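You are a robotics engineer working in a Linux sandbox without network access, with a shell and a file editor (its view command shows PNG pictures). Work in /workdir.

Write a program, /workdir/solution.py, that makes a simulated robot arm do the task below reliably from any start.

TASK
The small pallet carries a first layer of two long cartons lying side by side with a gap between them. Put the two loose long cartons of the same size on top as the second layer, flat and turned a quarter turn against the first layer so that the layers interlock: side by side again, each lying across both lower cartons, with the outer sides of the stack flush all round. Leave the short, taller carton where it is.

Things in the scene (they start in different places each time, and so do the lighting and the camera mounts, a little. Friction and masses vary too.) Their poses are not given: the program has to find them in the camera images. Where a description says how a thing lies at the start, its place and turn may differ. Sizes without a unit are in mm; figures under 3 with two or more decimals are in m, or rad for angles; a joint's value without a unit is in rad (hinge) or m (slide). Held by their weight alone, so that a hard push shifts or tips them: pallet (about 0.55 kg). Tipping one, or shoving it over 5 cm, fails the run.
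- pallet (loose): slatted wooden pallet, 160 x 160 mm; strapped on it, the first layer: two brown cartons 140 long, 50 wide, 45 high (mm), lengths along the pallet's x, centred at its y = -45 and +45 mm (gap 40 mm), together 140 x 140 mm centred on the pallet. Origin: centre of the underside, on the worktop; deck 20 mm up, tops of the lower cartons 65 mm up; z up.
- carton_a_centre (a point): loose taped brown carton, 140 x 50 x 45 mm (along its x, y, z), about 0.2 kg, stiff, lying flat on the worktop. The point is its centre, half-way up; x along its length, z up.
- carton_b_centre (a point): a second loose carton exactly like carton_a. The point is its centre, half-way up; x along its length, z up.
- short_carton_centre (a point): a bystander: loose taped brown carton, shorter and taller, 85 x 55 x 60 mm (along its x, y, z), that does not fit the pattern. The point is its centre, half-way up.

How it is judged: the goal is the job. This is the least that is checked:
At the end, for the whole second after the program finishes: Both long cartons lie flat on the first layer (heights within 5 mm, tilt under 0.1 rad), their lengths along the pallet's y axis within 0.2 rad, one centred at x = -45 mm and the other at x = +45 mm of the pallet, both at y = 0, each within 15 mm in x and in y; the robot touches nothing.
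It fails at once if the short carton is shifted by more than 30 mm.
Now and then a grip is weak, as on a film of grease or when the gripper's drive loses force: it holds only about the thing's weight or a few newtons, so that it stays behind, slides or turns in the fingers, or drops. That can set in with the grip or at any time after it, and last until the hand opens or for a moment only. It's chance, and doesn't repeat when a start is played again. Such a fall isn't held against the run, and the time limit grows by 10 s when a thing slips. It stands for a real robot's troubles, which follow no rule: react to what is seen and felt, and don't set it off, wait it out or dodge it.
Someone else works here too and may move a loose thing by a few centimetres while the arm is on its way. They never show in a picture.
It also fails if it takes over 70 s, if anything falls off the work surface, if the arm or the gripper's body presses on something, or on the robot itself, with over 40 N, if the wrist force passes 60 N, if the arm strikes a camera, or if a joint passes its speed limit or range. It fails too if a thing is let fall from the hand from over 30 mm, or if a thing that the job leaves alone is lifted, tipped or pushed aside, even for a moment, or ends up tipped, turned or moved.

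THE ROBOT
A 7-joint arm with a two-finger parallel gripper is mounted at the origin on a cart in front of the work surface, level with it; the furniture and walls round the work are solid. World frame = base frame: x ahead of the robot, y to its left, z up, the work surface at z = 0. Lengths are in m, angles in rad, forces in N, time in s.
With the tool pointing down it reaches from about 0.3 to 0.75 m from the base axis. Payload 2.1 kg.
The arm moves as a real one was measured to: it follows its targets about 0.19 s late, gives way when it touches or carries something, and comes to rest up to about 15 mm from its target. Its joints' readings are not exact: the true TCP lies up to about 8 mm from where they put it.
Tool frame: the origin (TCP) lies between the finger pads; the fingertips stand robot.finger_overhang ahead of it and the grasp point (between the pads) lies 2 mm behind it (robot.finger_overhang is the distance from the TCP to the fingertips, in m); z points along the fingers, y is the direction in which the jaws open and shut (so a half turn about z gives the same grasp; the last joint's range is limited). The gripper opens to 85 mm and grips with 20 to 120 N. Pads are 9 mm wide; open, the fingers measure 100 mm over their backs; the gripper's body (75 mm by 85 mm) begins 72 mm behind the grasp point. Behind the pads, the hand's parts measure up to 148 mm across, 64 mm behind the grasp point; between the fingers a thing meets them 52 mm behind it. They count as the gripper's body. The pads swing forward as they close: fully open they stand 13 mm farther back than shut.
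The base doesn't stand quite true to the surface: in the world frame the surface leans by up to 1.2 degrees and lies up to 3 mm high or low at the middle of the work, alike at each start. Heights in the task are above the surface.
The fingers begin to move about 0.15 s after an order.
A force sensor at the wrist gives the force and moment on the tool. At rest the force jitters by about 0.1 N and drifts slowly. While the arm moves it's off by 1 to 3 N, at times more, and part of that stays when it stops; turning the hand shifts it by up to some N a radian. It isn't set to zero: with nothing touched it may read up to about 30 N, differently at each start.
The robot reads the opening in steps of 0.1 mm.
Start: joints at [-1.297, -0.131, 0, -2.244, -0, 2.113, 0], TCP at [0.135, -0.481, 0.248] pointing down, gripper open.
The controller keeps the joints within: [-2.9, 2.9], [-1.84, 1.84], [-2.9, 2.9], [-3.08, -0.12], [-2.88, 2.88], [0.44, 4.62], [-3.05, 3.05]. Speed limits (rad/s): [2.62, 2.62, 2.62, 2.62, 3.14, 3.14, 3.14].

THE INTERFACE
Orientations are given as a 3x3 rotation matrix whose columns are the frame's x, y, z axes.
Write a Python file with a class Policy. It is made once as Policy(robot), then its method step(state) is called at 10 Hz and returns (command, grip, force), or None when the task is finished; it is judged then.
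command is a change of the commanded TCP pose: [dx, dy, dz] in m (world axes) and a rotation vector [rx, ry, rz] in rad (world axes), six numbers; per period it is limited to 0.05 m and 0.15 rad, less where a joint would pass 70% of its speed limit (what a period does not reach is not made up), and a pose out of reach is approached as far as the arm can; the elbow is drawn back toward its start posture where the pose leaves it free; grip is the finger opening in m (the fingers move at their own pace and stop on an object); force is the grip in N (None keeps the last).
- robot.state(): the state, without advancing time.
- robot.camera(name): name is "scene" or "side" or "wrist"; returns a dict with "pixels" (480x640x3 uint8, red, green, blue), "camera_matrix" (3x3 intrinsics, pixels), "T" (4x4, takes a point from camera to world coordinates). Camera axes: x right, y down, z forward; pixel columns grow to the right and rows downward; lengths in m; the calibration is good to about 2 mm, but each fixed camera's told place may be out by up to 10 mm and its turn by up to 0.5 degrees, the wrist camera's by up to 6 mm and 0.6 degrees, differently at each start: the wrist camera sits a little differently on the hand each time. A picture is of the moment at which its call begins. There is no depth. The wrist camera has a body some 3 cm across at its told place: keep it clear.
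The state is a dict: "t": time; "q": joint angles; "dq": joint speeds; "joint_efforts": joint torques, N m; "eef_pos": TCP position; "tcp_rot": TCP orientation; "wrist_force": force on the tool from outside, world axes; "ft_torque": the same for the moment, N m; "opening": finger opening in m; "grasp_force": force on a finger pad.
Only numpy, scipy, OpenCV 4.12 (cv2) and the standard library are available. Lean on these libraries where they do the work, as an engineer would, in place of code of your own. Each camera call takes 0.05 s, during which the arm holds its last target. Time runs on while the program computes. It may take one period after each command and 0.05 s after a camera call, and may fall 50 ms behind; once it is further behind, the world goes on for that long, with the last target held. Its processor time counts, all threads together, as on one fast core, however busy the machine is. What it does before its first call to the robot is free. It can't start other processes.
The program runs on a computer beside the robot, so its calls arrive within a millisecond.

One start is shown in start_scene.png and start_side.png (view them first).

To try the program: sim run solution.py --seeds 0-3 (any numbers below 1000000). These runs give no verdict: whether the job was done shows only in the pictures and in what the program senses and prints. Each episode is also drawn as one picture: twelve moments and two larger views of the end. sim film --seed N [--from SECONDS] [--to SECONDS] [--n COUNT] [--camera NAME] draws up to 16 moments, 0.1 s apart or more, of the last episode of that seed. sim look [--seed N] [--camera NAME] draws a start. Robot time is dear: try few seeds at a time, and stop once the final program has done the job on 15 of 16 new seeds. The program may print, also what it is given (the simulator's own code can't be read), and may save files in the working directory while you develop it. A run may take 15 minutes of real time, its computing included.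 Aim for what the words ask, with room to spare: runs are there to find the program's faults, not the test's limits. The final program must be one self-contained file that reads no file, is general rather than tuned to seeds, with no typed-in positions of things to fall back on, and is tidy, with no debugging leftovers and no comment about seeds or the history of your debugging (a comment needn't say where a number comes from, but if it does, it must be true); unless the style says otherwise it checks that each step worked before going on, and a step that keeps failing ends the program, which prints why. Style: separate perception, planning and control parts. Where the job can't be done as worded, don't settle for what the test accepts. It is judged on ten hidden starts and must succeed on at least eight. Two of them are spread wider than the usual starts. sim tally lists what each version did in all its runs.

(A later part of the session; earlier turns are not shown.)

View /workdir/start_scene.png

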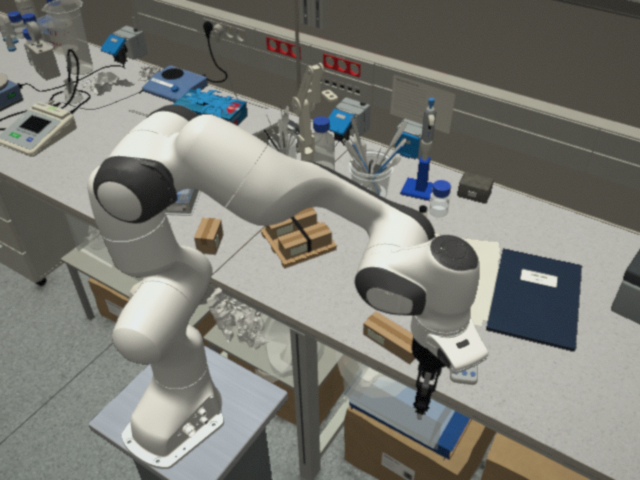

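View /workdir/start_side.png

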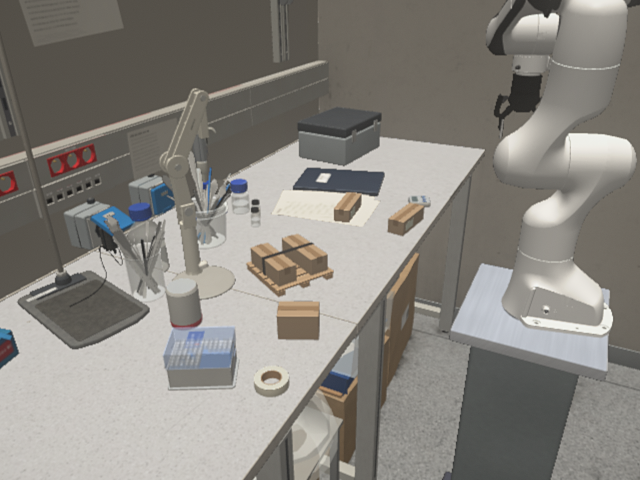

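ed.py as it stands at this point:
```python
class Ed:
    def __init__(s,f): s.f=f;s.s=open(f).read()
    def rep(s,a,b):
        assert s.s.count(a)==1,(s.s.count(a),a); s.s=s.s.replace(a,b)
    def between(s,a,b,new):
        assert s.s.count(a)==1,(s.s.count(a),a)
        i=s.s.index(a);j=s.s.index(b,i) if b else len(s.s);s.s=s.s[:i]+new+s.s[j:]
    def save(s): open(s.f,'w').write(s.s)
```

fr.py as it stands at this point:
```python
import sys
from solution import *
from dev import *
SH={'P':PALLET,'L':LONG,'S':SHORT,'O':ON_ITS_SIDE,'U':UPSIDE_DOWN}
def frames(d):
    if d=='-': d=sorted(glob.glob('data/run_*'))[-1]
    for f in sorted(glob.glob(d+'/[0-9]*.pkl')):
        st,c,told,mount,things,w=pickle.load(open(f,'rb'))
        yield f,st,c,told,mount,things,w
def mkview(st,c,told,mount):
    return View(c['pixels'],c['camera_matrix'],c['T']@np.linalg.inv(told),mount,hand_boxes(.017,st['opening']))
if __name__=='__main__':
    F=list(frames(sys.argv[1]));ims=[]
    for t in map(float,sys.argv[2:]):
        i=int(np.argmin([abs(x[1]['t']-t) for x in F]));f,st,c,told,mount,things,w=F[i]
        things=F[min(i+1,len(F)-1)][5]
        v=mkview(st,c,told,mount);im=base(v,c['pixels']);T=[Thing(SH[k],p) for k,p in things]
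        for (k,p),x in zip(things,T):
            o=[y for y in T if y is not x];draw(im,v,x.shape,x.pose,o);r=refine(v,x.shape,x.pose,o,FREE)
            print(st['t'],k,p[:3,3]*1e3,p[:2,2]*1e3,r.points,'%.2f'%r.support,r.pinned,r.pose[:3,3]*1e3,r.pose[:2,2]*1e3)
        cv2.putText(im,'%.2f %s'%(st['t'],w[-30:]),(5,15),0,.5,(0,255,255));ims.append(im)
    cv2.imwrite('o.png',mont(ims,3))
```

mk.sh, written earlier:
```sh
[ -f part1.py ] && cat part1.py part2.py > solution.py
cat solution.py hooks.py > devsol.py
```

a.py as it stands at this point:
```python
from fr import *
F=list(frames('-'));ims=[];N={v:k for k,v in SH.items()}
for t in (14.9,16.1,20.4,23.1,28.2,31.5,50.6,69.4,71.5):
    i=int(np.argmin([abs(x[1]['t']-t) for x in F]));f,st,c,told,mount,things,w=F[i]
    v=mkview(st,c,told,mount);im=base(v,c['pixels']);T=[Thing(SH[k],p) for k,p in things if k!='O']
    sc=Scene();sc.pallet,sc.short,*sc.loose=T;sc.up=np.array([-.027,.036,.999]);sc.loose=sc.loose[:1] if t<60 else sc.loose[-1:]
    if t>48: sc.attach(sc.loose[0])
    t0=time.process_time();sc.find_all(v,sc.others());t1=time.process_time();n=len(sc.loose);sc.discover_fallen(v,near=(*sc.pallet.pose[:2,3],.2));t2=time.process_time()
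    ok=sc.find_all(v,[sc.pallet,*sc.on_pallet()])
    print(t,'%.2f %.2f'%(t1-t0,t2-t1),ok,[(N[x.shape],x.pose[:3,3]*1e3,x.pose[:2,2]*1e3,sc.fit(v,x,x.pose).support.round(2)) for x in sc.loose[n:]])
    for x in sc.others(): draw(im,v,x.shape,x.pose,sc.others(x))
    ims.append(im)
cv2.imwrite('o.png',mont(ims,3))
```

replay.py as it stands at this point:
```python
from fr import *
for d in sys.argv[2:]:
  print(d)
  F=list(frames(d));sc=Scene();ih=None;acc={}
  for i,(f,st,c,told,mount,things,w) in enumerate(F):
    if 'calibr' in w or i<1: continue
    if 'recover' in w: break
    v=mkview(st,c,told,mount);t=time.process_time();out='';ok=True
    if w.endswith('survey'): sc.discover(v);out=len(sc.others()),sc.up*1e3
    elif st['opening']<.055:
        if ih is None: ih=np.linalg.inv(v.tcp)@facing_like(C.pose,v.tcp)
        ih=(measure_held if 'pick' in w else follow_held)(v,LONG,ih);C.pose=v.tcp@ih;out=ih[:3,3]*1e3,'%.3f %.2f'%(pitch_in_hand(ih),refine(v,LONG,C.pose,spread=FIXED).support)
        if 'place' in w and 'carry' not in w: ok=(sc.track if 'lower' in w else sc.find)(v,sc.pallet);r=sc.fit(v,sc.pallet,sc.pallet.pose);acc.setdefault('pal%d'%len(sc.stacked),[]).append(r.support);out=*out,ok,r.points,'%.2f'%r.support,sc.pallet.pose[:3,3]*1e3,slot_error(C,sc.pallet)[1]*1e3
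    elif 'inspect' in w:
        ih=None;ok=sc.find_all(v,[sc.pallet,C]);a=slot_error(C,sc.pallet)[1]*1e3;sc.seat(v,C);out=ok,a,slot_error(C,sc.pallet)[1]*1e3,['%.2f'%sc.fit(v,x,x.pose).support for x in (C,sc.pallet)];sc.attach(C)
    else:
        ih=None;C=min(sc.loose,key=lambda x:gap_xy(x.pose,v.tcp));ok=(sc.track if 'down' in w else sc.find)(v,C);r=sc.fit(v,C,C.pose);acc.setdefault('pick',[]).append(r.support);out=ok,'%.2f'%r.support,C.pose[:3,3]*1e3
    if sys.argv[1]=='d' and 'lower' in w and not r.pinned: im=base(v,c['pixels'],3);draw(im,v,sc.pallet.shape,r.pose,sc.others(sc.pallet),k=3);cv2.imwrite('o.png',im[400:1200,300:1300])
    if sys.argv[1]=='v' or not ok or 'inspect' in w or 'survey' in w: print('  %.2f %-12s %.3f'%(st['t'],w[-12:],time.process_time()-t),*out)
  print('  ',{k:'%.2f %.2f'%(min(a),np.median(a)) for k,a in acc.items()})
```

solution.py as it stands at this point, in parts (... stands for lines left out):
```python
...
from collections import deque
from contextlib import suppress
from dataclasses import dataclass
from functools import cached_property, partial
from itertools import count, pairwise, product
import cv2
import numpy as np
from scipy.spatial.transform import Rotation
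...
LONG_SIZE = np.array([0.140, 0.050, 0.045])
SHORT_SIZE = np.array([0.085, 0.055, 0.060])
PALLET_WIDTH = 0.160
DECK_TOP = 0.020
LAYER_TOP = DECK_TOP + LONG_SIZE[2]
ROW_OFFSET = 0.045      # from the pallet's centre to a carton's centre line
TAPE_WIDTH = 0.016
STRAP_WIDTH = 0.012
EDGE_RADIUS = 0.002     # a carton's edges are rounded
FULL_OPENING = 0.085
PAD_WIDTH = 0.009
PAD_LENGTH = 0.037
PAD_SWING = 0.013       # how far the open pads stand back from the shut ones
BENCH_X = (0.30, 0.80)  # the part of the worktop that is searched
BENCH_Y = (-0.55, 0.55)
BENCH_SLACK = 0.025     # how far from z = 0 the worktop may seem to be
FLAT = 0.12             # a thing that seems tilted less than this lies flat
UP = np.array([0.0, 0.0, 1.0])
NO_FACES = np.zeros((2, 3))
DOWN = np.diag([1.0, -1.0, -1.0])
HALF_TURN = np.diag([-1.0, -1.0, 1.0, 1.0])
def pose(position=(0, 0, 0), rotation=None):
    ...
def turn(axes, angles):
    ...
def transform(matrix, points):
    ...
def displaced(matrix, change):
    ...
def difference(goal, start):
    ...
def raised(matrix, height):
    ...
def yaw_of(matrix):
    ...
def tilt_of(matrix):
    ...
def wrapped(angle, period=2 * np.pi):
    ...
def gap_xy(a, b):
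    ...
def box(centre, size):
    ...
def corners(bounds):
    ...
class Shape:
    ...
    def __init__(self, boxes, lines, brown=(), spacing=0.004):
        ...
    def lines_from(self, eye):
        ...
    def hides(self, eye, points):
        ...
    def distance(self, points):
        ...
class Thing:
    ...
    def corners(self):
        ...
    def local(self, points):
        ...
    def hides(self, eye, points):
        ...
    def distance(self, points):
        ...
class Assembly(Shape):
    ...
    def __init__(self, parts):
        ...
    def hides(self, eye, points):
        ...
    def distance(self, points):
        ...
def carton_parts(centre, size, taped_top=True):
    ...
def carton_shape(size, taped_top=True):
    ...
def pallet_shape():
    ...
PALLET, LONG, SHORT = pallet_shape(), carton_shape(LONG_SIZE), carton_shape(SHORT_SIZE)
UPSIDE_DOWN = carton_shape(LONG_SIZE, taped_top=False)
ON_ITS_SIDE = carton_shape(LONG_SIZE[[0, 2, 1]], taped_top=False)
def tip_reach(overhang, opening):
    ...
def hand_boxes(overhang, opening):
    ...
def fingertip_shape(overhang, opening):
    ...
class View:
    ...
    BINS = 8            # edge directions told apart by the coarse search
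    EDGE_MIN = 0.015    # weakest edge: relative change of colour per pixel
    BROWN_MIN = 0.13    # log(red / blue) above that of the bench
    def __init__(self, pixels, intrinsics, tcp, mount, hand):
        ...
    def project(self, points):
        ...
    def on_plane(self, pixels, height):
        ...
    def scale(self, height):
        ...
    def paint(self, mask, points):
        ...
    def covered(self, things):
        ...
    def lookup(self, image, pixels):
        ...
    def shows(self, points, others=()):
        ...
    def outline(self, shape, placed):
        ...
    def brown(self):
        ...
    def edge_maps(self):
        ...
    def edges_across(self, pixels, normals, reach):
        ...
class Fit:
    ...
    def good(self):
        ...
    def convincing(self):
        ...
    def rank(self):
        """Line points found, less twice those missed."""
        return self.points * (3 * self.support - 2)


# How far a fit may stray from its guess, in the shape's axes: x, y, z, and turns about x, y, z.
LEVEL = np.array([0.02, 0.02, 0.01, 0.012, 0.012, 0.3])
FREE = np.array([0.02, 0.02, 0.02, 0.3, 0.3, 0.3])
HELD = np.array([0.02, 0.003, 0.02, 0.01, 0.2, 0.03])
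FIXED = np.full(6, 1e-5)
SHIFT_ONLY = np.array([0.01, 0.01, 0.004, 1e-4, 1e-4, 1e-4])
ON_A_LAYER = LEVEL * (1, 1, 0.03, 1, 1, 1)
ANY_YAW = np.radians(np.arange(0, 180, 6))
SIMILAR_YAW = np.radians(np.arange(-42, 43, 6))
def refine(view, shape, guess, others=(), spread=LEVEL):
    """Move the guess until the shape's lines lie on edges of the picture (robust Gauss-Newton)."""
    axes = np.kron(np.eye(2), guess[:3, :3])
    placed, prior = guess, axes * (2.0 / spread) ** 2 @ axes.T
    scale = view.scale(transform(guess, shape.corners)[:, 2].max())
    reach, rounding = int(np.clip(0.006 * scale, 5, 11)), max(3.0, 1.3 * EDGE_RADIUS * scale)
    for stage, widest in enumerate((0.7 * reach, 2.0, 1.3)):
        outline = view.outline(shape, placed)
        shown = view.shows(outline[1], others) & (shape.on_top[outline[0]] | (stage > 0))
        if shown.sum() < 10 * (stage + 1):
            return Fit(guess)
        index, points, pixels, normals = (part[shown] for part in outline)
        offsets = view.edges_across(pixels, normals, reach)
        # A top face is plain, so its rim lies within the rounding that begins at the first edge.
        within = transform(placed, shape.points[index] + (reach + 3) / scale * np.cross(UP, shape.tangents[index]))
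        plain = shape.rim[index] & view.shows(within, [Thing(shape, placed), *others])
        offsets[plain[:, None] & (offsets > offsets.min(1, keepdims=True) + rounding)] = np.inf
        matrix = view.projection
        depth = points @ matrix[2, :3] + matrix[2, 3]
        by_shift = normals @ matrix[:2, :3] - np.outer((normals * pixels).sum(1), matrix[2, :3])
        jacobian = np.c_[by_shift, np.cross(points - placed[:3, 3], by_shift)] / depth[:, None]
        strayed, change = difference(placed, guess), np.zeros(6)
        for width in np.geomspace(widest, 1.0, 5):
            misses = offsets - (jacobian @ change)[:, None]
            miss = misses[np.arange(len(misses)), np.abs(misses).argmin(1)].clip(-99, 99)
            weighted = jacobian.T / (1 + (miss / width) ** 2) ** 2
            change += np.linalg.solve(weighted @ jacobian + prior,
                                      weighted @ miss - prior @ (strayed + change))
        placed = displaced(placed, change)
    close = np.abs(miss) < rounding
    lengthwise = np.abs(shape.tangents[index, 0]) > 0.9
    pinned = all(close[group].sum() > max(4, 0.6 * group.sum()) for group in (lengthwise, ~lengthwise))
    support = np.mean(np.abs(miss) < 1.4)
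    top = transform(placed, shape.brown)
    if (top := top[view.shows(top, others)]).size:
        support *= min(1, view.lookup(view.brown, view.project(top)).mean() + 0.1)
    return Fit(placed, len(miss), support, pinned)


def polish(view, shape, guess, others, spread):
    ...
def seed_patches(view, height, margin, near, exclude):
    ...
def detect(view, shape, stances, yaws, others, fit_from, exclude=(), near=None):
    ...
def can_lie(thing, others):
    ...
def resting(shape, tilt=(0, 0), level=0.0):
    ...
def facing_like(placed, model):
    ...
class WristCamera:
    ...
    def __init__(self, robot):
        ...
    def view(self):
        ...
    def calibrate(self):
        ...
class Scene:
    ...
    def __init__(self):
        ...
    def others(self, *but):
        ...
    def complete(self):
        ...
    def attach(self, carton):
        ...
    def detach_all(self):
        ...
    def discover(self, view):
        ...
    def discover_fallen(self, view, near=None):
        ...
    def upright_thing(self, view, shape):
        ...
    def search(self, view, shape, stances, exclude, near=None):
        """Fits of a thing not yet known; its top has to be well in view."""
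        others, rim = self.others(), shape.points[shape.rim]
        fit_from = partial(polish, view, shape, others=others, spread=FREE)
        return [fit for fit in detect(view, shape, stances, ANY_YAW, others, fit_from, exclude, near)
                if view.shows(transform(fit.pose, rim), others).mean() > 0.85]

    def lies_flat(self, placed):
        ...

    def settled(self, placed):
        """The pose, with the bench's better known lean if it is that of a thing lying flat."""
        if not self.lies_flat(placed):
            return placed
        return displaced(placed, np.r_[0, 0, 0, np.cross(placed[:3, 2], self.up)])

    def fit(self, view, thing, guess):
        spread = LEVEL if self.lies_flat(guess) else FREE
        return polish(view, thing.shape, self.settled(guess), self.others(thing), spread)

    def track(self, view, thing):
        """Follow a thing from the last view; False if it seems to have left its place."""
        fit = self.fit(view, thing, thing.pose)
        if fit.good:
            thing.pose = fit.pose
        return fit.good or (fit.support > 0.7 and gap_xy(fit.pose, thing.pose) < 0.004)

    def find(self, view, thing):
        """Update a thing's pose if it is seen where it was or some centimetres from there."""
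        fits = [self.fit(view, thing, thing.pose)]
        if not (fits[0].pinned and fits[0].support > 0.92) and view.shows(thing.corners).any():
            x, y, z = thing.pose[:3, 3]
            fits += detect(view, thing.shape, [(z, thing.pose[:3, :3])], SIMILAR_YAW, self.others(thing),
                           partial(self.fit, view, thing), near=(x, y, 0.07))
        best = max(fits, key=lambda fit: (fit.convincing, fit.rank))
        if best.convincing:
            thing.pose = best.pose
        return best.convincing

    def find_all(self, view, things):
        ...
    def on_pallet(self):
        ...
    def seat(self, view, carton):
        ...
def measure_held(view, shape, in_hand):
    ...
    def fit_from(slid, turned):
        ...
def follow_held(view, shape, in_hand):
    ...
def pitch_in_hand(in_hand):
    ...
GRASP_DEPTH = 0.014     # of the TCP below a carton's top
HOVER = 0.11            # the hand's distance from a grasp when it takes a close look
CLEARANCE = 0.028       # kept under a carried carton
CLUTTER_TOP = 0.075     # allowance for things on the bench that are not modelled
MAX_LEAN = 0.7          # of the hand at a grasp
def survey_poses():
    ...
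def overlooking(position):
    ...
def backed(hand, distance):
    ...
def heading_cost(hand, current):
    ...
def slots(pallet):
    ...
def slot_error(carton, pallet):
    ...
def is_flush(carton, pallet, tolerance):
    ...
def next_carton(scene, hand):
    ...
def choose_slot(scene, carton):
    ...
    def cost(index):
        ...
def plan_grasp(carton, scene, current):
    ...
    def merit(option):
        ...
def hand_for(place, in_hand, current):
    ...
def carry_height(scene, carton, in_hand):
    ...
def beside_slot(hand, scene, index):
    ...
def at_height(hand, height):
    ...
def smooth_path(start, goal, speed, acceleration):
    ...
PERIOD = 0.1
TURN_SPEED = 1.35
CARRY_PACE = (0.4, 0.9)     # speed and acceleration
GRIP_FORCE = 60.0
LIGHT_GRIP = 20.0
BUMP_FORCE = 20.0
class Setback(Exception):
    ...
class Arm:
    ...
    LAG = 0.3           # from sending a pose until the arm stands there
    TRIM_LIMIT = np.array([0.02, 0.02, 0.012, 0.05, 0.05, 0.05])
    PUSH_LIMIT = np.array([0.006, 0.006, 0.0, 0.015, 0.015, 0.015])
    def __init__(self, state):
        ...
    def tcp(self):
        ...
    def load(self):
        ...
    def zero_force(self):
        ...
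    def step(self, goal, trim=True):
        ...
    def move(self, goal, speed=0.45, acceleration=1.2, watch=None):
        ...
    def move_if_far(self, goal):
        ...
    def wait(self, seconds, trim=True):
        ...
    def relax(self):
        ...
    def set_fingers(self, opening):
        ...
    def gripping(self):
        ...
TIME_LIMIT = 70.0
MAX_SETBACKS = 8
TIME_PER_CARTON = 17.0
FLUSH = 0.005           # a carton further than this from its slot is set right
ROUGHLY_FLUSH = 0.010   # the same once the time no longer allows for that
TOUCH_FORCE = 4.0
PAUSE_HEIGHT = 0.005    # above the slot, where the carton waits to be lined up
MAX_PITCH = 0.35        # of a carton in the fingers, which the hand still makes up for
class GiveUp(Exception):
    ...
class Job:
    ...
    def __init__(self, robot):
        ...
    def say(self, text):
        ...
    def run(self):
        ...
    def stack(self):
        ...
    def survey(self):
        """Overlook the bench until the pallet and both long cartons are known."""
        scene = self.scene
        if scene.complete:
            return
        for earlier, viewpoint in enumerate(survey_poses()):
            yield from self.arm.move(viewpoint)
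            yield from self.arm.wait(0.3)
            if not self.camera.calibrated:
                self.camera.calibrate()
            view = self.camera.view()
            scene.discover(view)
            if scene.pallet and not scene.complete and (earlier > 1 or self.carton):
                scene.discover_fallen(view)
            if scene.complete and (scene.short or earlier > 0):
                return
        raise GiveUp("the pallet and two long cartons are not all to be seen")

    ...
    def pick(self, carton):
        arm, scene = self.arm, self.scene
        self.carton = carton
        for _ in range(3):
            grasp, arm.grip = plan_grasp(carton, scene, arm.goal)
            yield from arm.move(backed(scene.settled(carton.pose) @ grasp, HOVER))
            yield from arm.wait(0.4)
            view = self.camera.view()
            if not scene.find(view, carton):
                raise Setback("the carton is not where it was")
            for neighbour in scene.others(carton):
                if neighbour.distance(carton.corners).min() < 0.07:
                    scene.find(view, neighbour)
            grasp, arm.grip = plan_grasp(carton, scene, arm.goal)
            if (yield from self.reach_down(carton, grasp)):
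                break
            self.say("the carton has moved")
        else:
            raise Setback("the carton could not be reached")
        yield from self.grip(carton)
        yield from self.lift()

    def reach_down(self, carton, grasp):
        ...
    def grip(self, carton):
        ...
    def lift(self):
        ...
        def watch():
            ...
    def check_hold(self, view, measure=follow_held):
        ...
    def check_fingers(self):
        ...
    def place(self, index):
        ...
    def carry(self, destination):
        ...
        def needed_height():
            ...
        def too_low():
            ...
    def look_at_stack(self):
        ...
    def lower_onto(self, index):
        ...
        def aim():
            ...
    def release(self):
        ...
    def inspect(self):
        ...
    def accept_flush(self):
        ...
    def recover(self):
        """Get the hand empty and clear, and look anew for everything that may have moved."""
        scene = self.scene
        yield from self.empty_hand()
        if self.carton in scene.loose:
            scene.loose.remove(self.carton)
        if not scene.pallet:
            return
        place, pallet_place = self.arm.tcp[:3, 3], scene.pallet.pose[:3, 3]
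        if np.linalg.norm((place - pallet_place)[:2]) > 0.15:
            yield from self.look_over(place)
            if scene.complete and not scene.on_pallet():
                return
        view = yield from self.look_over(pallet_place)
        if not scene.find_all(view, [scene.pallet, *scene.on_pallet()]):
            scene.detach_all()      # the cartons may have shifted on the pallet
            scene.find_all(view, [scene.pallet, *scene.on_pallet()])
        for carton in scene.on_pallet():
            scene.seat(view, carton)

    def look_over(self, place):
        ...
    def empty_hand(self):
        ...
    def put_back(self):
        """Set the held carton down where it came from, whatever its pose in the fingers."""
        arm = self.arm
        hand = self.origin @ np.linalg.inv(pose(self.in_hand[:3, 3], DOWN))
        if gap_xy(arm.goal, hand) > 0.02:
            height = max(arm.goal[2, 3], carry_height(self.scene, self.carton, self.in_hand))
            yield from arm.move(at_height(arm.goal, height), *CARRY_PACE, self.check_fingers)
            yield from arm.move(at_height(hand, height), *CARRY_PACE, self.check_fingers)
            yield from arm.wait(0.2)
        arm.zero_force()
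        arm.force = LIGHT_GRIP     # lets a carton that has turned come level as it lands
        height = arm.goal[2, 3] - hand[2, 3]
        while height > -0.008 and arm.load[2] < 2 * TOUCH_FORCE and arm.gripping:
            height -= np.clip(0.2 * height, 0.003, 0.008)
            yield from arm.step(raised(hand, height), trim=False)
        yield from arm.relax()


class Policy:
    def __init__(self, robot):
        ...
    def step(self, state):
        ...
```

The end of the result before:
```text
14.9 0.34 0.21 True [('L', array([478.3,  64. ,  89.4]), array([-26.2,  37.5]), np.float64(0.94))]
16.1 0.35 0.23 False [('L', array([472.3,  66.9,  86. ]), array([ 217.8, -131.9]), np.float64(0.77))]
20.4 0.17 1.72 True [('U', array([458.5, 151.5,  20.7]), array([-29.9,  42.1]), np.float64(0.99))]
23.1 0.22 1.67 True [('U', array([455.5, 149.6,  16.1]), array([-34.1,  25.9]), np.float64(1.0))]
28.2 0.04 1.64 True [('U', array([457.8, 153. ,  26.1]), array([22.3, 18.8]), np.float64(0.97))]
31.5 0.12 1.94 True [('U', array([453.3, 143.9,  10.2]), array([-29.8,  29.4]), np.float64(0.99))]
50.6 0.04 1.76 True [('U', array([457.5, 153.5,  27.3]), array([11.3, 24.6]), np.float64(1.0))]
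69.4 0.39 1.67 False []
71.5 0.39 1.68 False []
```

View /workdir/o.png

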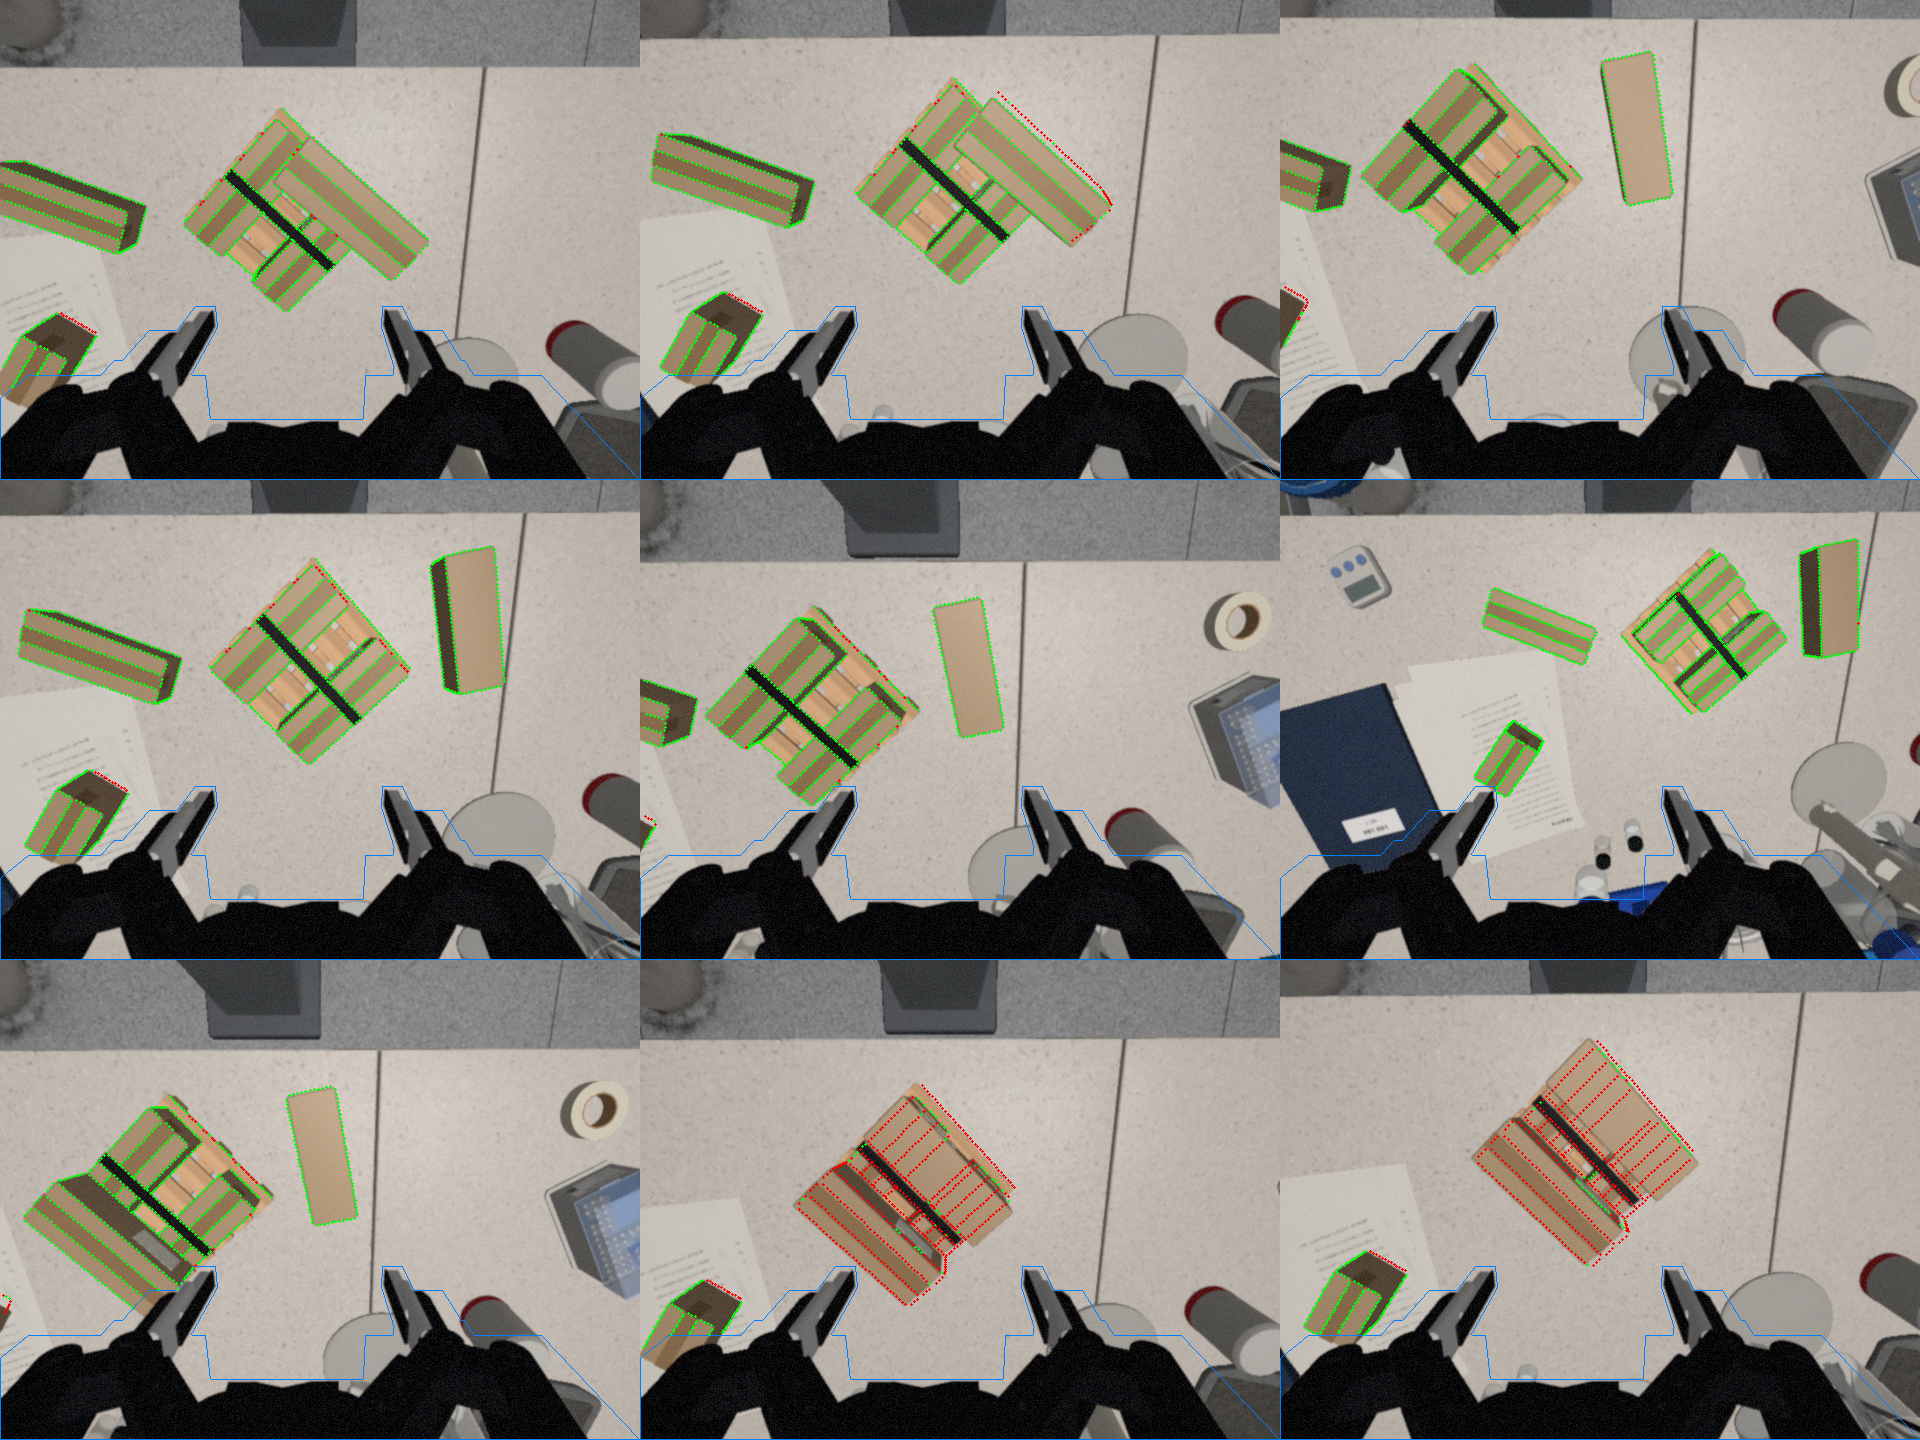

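```bash
cd /workdir; python3 - <<'E'
from ed import *
e=Ed('solution.py');rep,between=e.rep,e.between
rep("fit_from = partial(polish, view, shape, others=others, spread=FREE)","fit_from = partial(self.fit, view, shape, others)")
between("    def fit(self, view, thing, guess)","    def track(",'''    def fit(self, view, shape, others, guess):
        """Fit a shape, keeping it level with the bench if it seems so and the bench's lean is known."""
        if self.pallet and self.lies_flat(guess):
            return polish(view, shape, self.settled(guess), others, LEVEL)
        return polish(view, shape, guess, others, FREE)

''')
rep("fit = self.fit(view, thing, thing.pose)","fit = self.fit(view, thing.shape, self.others(thing), thing.pose)")
between("        fits = [self.fit(view, thing, thing.pose)]","        best = max(fits, key=lambda fit: (fit.convincing",'''        others = self.others(thing)
        fit_from = partial(self.fit, view, thing.shape, others)
        fits = [fit_from(thing.pose)]
        if not (fits[0].pinned and fits[0].support > 0.92) and view.shows(thing.corners).any():
            x, y, z = thing.pose[:3, 3]
            fits += detect(view, thing.shape, [(z, thing.pose[:3, :3])], SIMILAR_YAW, others, fit_from,
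                           near=(x, y, 0.07))
''')
rep("""        if self.carton in scene.loose:
            scene.loose.remove(self.carton)
        if not scene.pallet:""","""        if not scene.pallet:""")
rep("""        view = self.camera.view()
        self.scene.find_all(view, self.scene.others())
        if not self.scene.complete:
            self.scene.discover_fallen(view, near=(*place[:2], 0.2))
""","""        view, scene = self.camera.view(), self.scene
        if self.carton in scene.loose and not scene.find(view, self.carton):
            scene.loose.remove(self.carton)
        self.carton = None
        scene.find_all(view, scene.others())
        if not scene.complete:
            scene.discover_fallen(view, near=(*place[:2], 0.2))
""")
rep("""            if scene.pallet and not scene.complete and (earlier > 1 or self.carton):""","""            if scene.pallet and not scene.complete and (earlier > 1 or self.origin is not None):""")
rep("""            yield from arm.step(raised(hand, height), trim=False)
        yield from arm.relax()
""","""            yield from arm.step(raised(hand, height), trim=False)
        yield from arm.relax()
        self.carton.pose = self.origin
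""")
rep("FREE = np.array([0.02, 0.02, 0.02, 0.3, 0.3, 0.3])","FREE = np.array([0.02, 0.02, 0.02, 0.12, 0.3, 0.3])")
rep("""        within = transform(placed, shape.points[index] + (reach + 3) / scale * np.cross(UP, shape.tangents[index]))
""","""        inward = (reach + 3) / scale * np.cross(UP, shape.tangents[index])
        within = transform(placed, shape.points[index] + inward)
""")
e.save()
E
sed -i 's/sc.fit(v,x,x.pose)/sc.fit(v,x.shape,sc.others(x),x.pose)/g; s/sc.fit(v,C,C.pose)/sc.fit(v,C.shape,sc.others(C),C.pose)/; s/sc.fit(v,sc.pallet,sc.pallet.pose)/sc.fit(v,sc.pallet.shape,sc.others(sc.pallet),sc.pallet.pose)/' a.py replay.py; python3 a.py
sh mk.sh; for c in "0,.17 0" "1,.24 3" "0,.21 5" "1,.12 7"; do set -- $c; (cat devsol.py; echo "NTH,DIST=$1"; cat inj.py) > inj_run.py; sim run inj_run.py --seeds $2 | grep -v 'printed\|^1 run'; done
```

```text
14.9 0.34 0.21 True [('L', array([478.3,  64.1,  89.2]), array([-26.3,  37.3]), np.float64(0.94))]
16.1 0.35 0.20 True [('L', array([478.6,  64.4,  83.2]), array([-26. ,  34.6]), np.float64(0.95))]
20.4 0.16 1.68 True [('U', array([458.5, 151.6,  20.8]), array([-27.2,  37.3]), np.float64(0.99))]
23.1 0.25 1.64 True [('U', array([455.5, 149.5,  16.2]), array([-27.1,  31.9]), np.float64(1.0))]
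28.2 0.04 1.85 True [('U', array([458.5, 152.7,  24.6]), array([-25.8,  35.8]), np.float64(0.97))]
31.5 0.11 1.86 True [('U', array([453.3, 143.4,  11. ]), array([-26.6,  33.7]), np.float64(0.99))]
50.6 0.04 1.69 True [('U', array([458.5, 153.2,  24.9]), array([-25.6,  36.1]), np.float64(1.0))]
69.4 0.40 1.67 False []
71.5 0.42 1.71 False []
seed 0: ran (37.62 s, 0.42 s of it while the program computed)
  peaks (forces smoothed over 0.04 s; joint_speed as a share of its limit): {'wrist_N': 9.54, 'joint_speed': 0.43}
    DIR data/run_9220701226
    INJECT 11.1583
     11.9 s  setback: the carton has left the fingers
     15.0 s  carton off its slot by 14.2, -35.8 mm and 0.081 rad
     25.2 s  carton off its slot by -0.4, -0.3 mm and 0.000 rad
     36.3 s  carton off its slot by -1.7, -0.4 mm and 0.004 rad
     36.3 s  done: both cartons lie flush on the first layer
seed 0 drawn, picture: /workdir/pics/film_21_0.png
seed 3: ran (41.78 s, 1.07 s of it while the program computed)
  peaks (forces smoothed over 0.04 s; joint_speed as a share of its limit): {'wrist_N': 8.4, 'joint_speed': 0.4}; upsets: ['carton_a was moved 25 mm at 5.3 s']
    DIR data/run_9220781630
     16.7 s  carton off its slot by 0.1, 0.6 mm and -0.004 rad
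    INJECT 23.825
     24.4 s  setback: the carton is not seen between the fingers
     40.4 s  carton off its slot by 1.1, -0.0 mm and 0.001 rad
     40.4 s  done: both cartons lie flush on the first layer
seed 3 drawn, picture: /workdir/pics/film_22_3.png
seed 5: ran (40.52 s, 1.87 s of it while the program computed)
  peaks (forces smoothed over 0.04 s; joint_speed as a share of its limit): {'wrist_N': 9.22, 'joint_speed': 0.35}
    DIR data/run_9220868672
    INJECT 10.925
     11.5 s  setback: the carton is not seen between the fingers
     27.4 s  carton off its slot by -0.2, 0.2 mm and 0.003 rad
     39.2 s  carton off its slot by -2.9, -0.9 mm and -0.009 rad
     39.2 s  done: both cartons lie flush on the first layer
seed 5 drawn, picture: /workdir/pics/film_23_5.png
seed 7: ran (60.51 s, 10.41 s of it while the program computed)
  peaks (forces smoothed over 0.04 s; joint_speed as a share of its limit): {'wrist_N': 14.79, 'joint_speed': 0.41}
    DIR data/run_9220953158
     17.1 s  carton off its slot by 0.1, 0.7 mm and -0.007 rad
    INJECT 26.4917
     27.0 s  setback: the carton is not seen between the fingers
     59.2 s  carton off its slot by 1.0, 2.1 mm and 0.008 rad
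     59.2 s  done: both cartons lie flush on the first layer
seed 7 drawn, picture: /workdir/pics/film_24_7.png
```

```bash
cd /workdir; python3 - <<'E'
from fr import *
print([('%.1f'%x[1]['t'],x[6].split('/')[-1]) for x in frames('-') if x[6].split('/')[-1] in('look_over','survey','pick','inspect')])
E
python3 fr.py - 27 30 34 38 42 46 48 50 59 | grep -v ' 0 0.00\| S '
```

View /workdir/o.png

View /workdir/pics/film_24_7.png

```text
[('2.2', 'survey'), ('2.4', 'survey'), ('4.0', 'survey'), ('6.3', 'pick'), ('17.1', 'inspect'), ('20.5', 'pick'), ('30.0', 'look_over'), ('32.7', 'survey'), ('35.9', 'survey'), ('39.0', 'survey'), ('41.9', 'survey'), ('46.2', 'survey'), ('49.4', 'pick'), ('59.2', 'inspect')]
27.0417 P [593.7  36.2   1.4] [-35.5  14.6] 207 0.98 True [593.3  39.    2.5] [-39.4  10.3]
27.0417 L [538.9 -33.8 154.1] [ 7.3 -0.3] 125 0.10 False [538.3 -33.4 157.3] [41.5 25.2]
27.0417 L [631.1  18.2  90.6] [-38.   15.5] 45 1.00 True [632.3  20.7  89.3] [-46.    9.7]
30.0 P [595.9  33.6   2.3] [-39.1  20.7] 310 0.97 True [595.7  33.7   0.5] [-31.3  18.6]
30.0 L [632.9  16.1  91.7] [-41.5  21.6] 199 0.99 True [632.8  16.   92.1] [-44.2  29.4]
32.7 P [591.8  28.7  -2.5] [-31.4  20.6] 376 0.97 True [592.   29.   -3.1] [-35.7  20.4]
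32.7 L [629.4  11.1  86.6] [-33.9  21.6] 175 0.98 True [629.8  11.5  86.3] [-35.5  17.2]
38.95 P [595.7  29.6  -2. ] [-33.6  18.6] 311 0.97 True [595.7  29.5  -1.8] [-34.9  20.3]
38.95 L [633.2  11.8  87.2] [-36.   19.6] 177 0.99 True [634.2  13.6  82.6] [-39.6 -44.8]
41.925 P [587.   28.5  -6.9] [-27.2  22. ] 369 0.98 True [587.   28.6  -7.1] [-28.4  23.8]
41.925 L [625.   10.9  82.1] [-29.6  23. ] 174 0.98 True [626.4  13.5  79.1] [-32.   16.2]
46.2167 P [587.   28.5  -6.9] [-27.2  22. ] 325 0.46 False [587.9  24.4   7.8] [-102.9   81.5]
46.2167 U [379.2 -51.6  19.3] [-40.7  23.5] 134 0.99 True [379.3 -51.3  20.1] [-57.1  35. ]
46.2167 L [625.   10.9  82.1] [-29.6  23. ] 115 0.70 True [629.1  22.5  91. ] [-75.3  88.6]
49.3917 U [369.2 -47.7  20.3] [-40.   14.8] 90 1.00 True [370.2 -47.5  18.3] [-61.6   5.5]
50.0417 U [368.5 -46.3  21. ] [-43.2  12.7] 90 0.99 True [369.5 -46.   18.7] [-77.5  -6.4]
59.1583 P [592.7  40.6   3.6] [-39.2  13.7] 200 0.69 True [580.   45.1   9.3] [171.5 -82.8]
59.1583 U [549.3  60.6  96.1] [-38.8  15.1] 90 0.97 True [549.   56.9  87.3] [-24.6  27.6]
59.1583 L [630.   22.9  92.9] [-41.6  14.7] 183 0.99 True [632.7  20.9  92.8] [-36.9  30.5]
```

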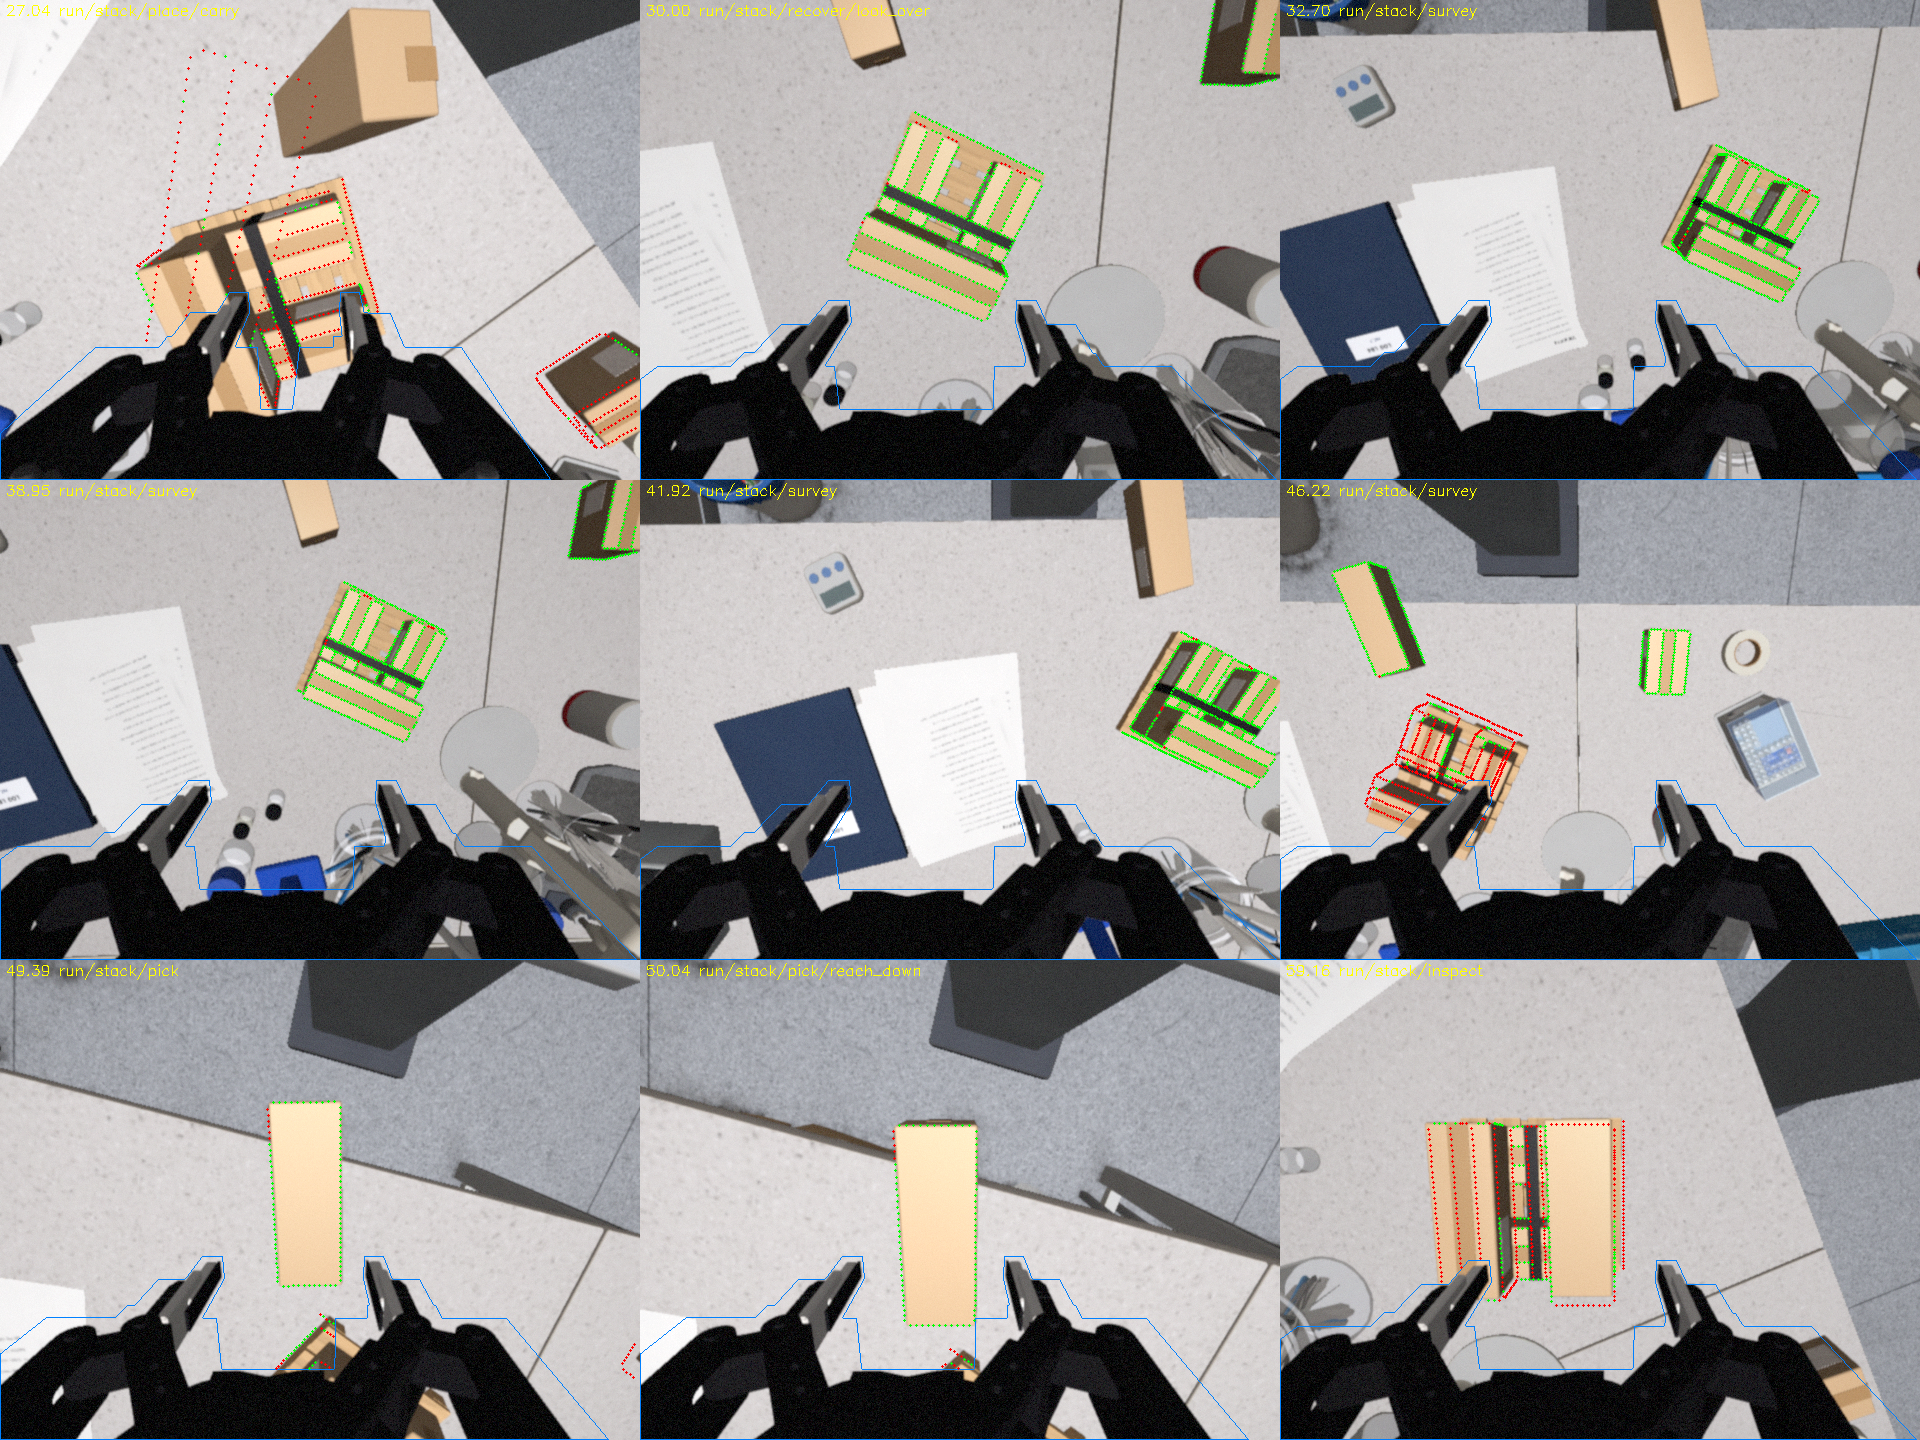

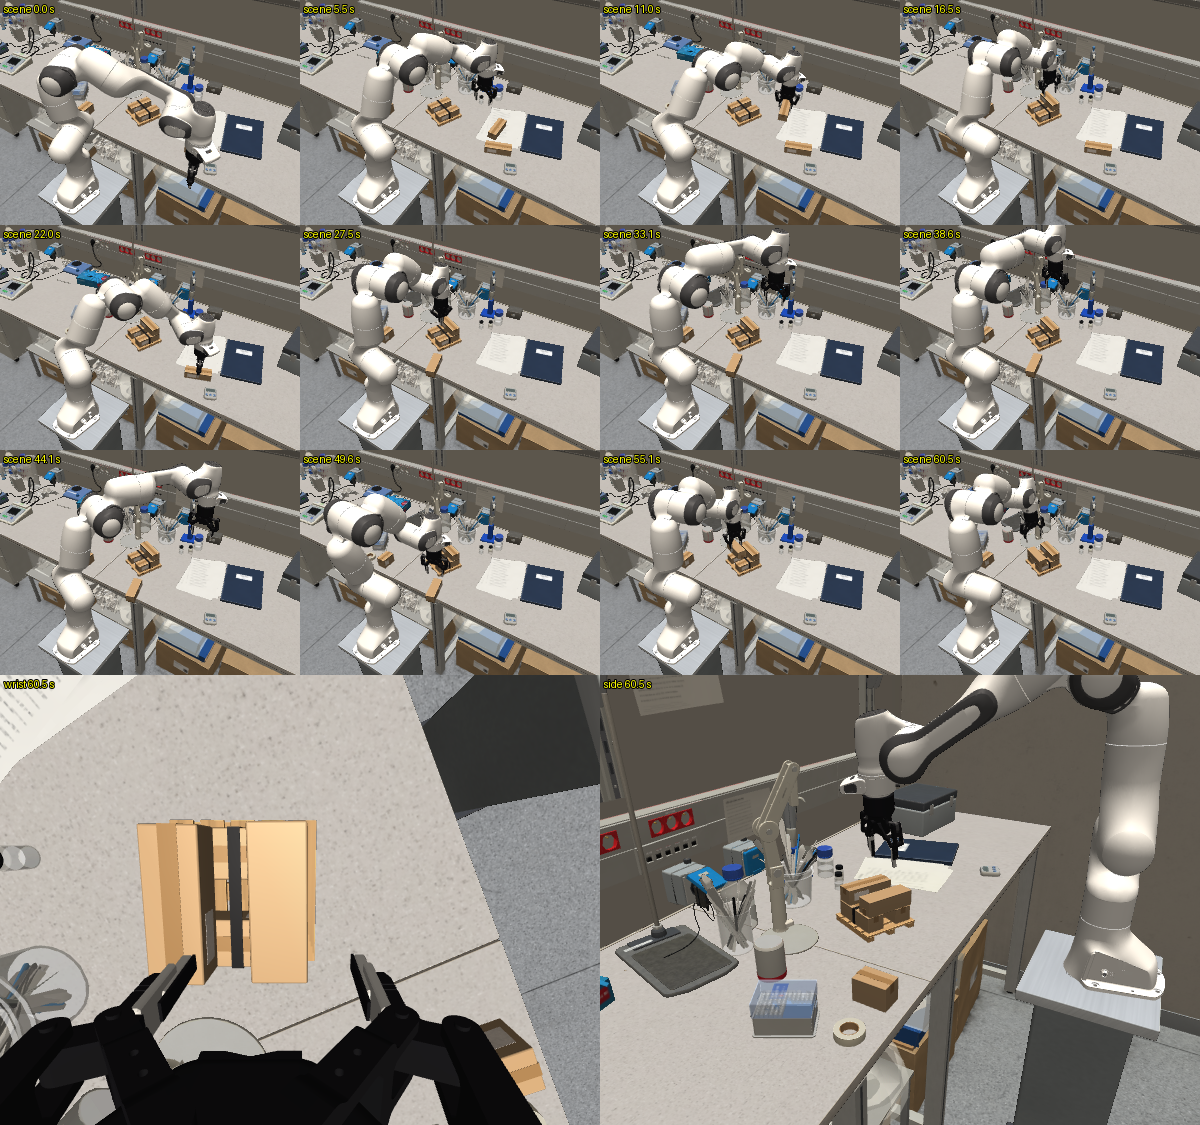

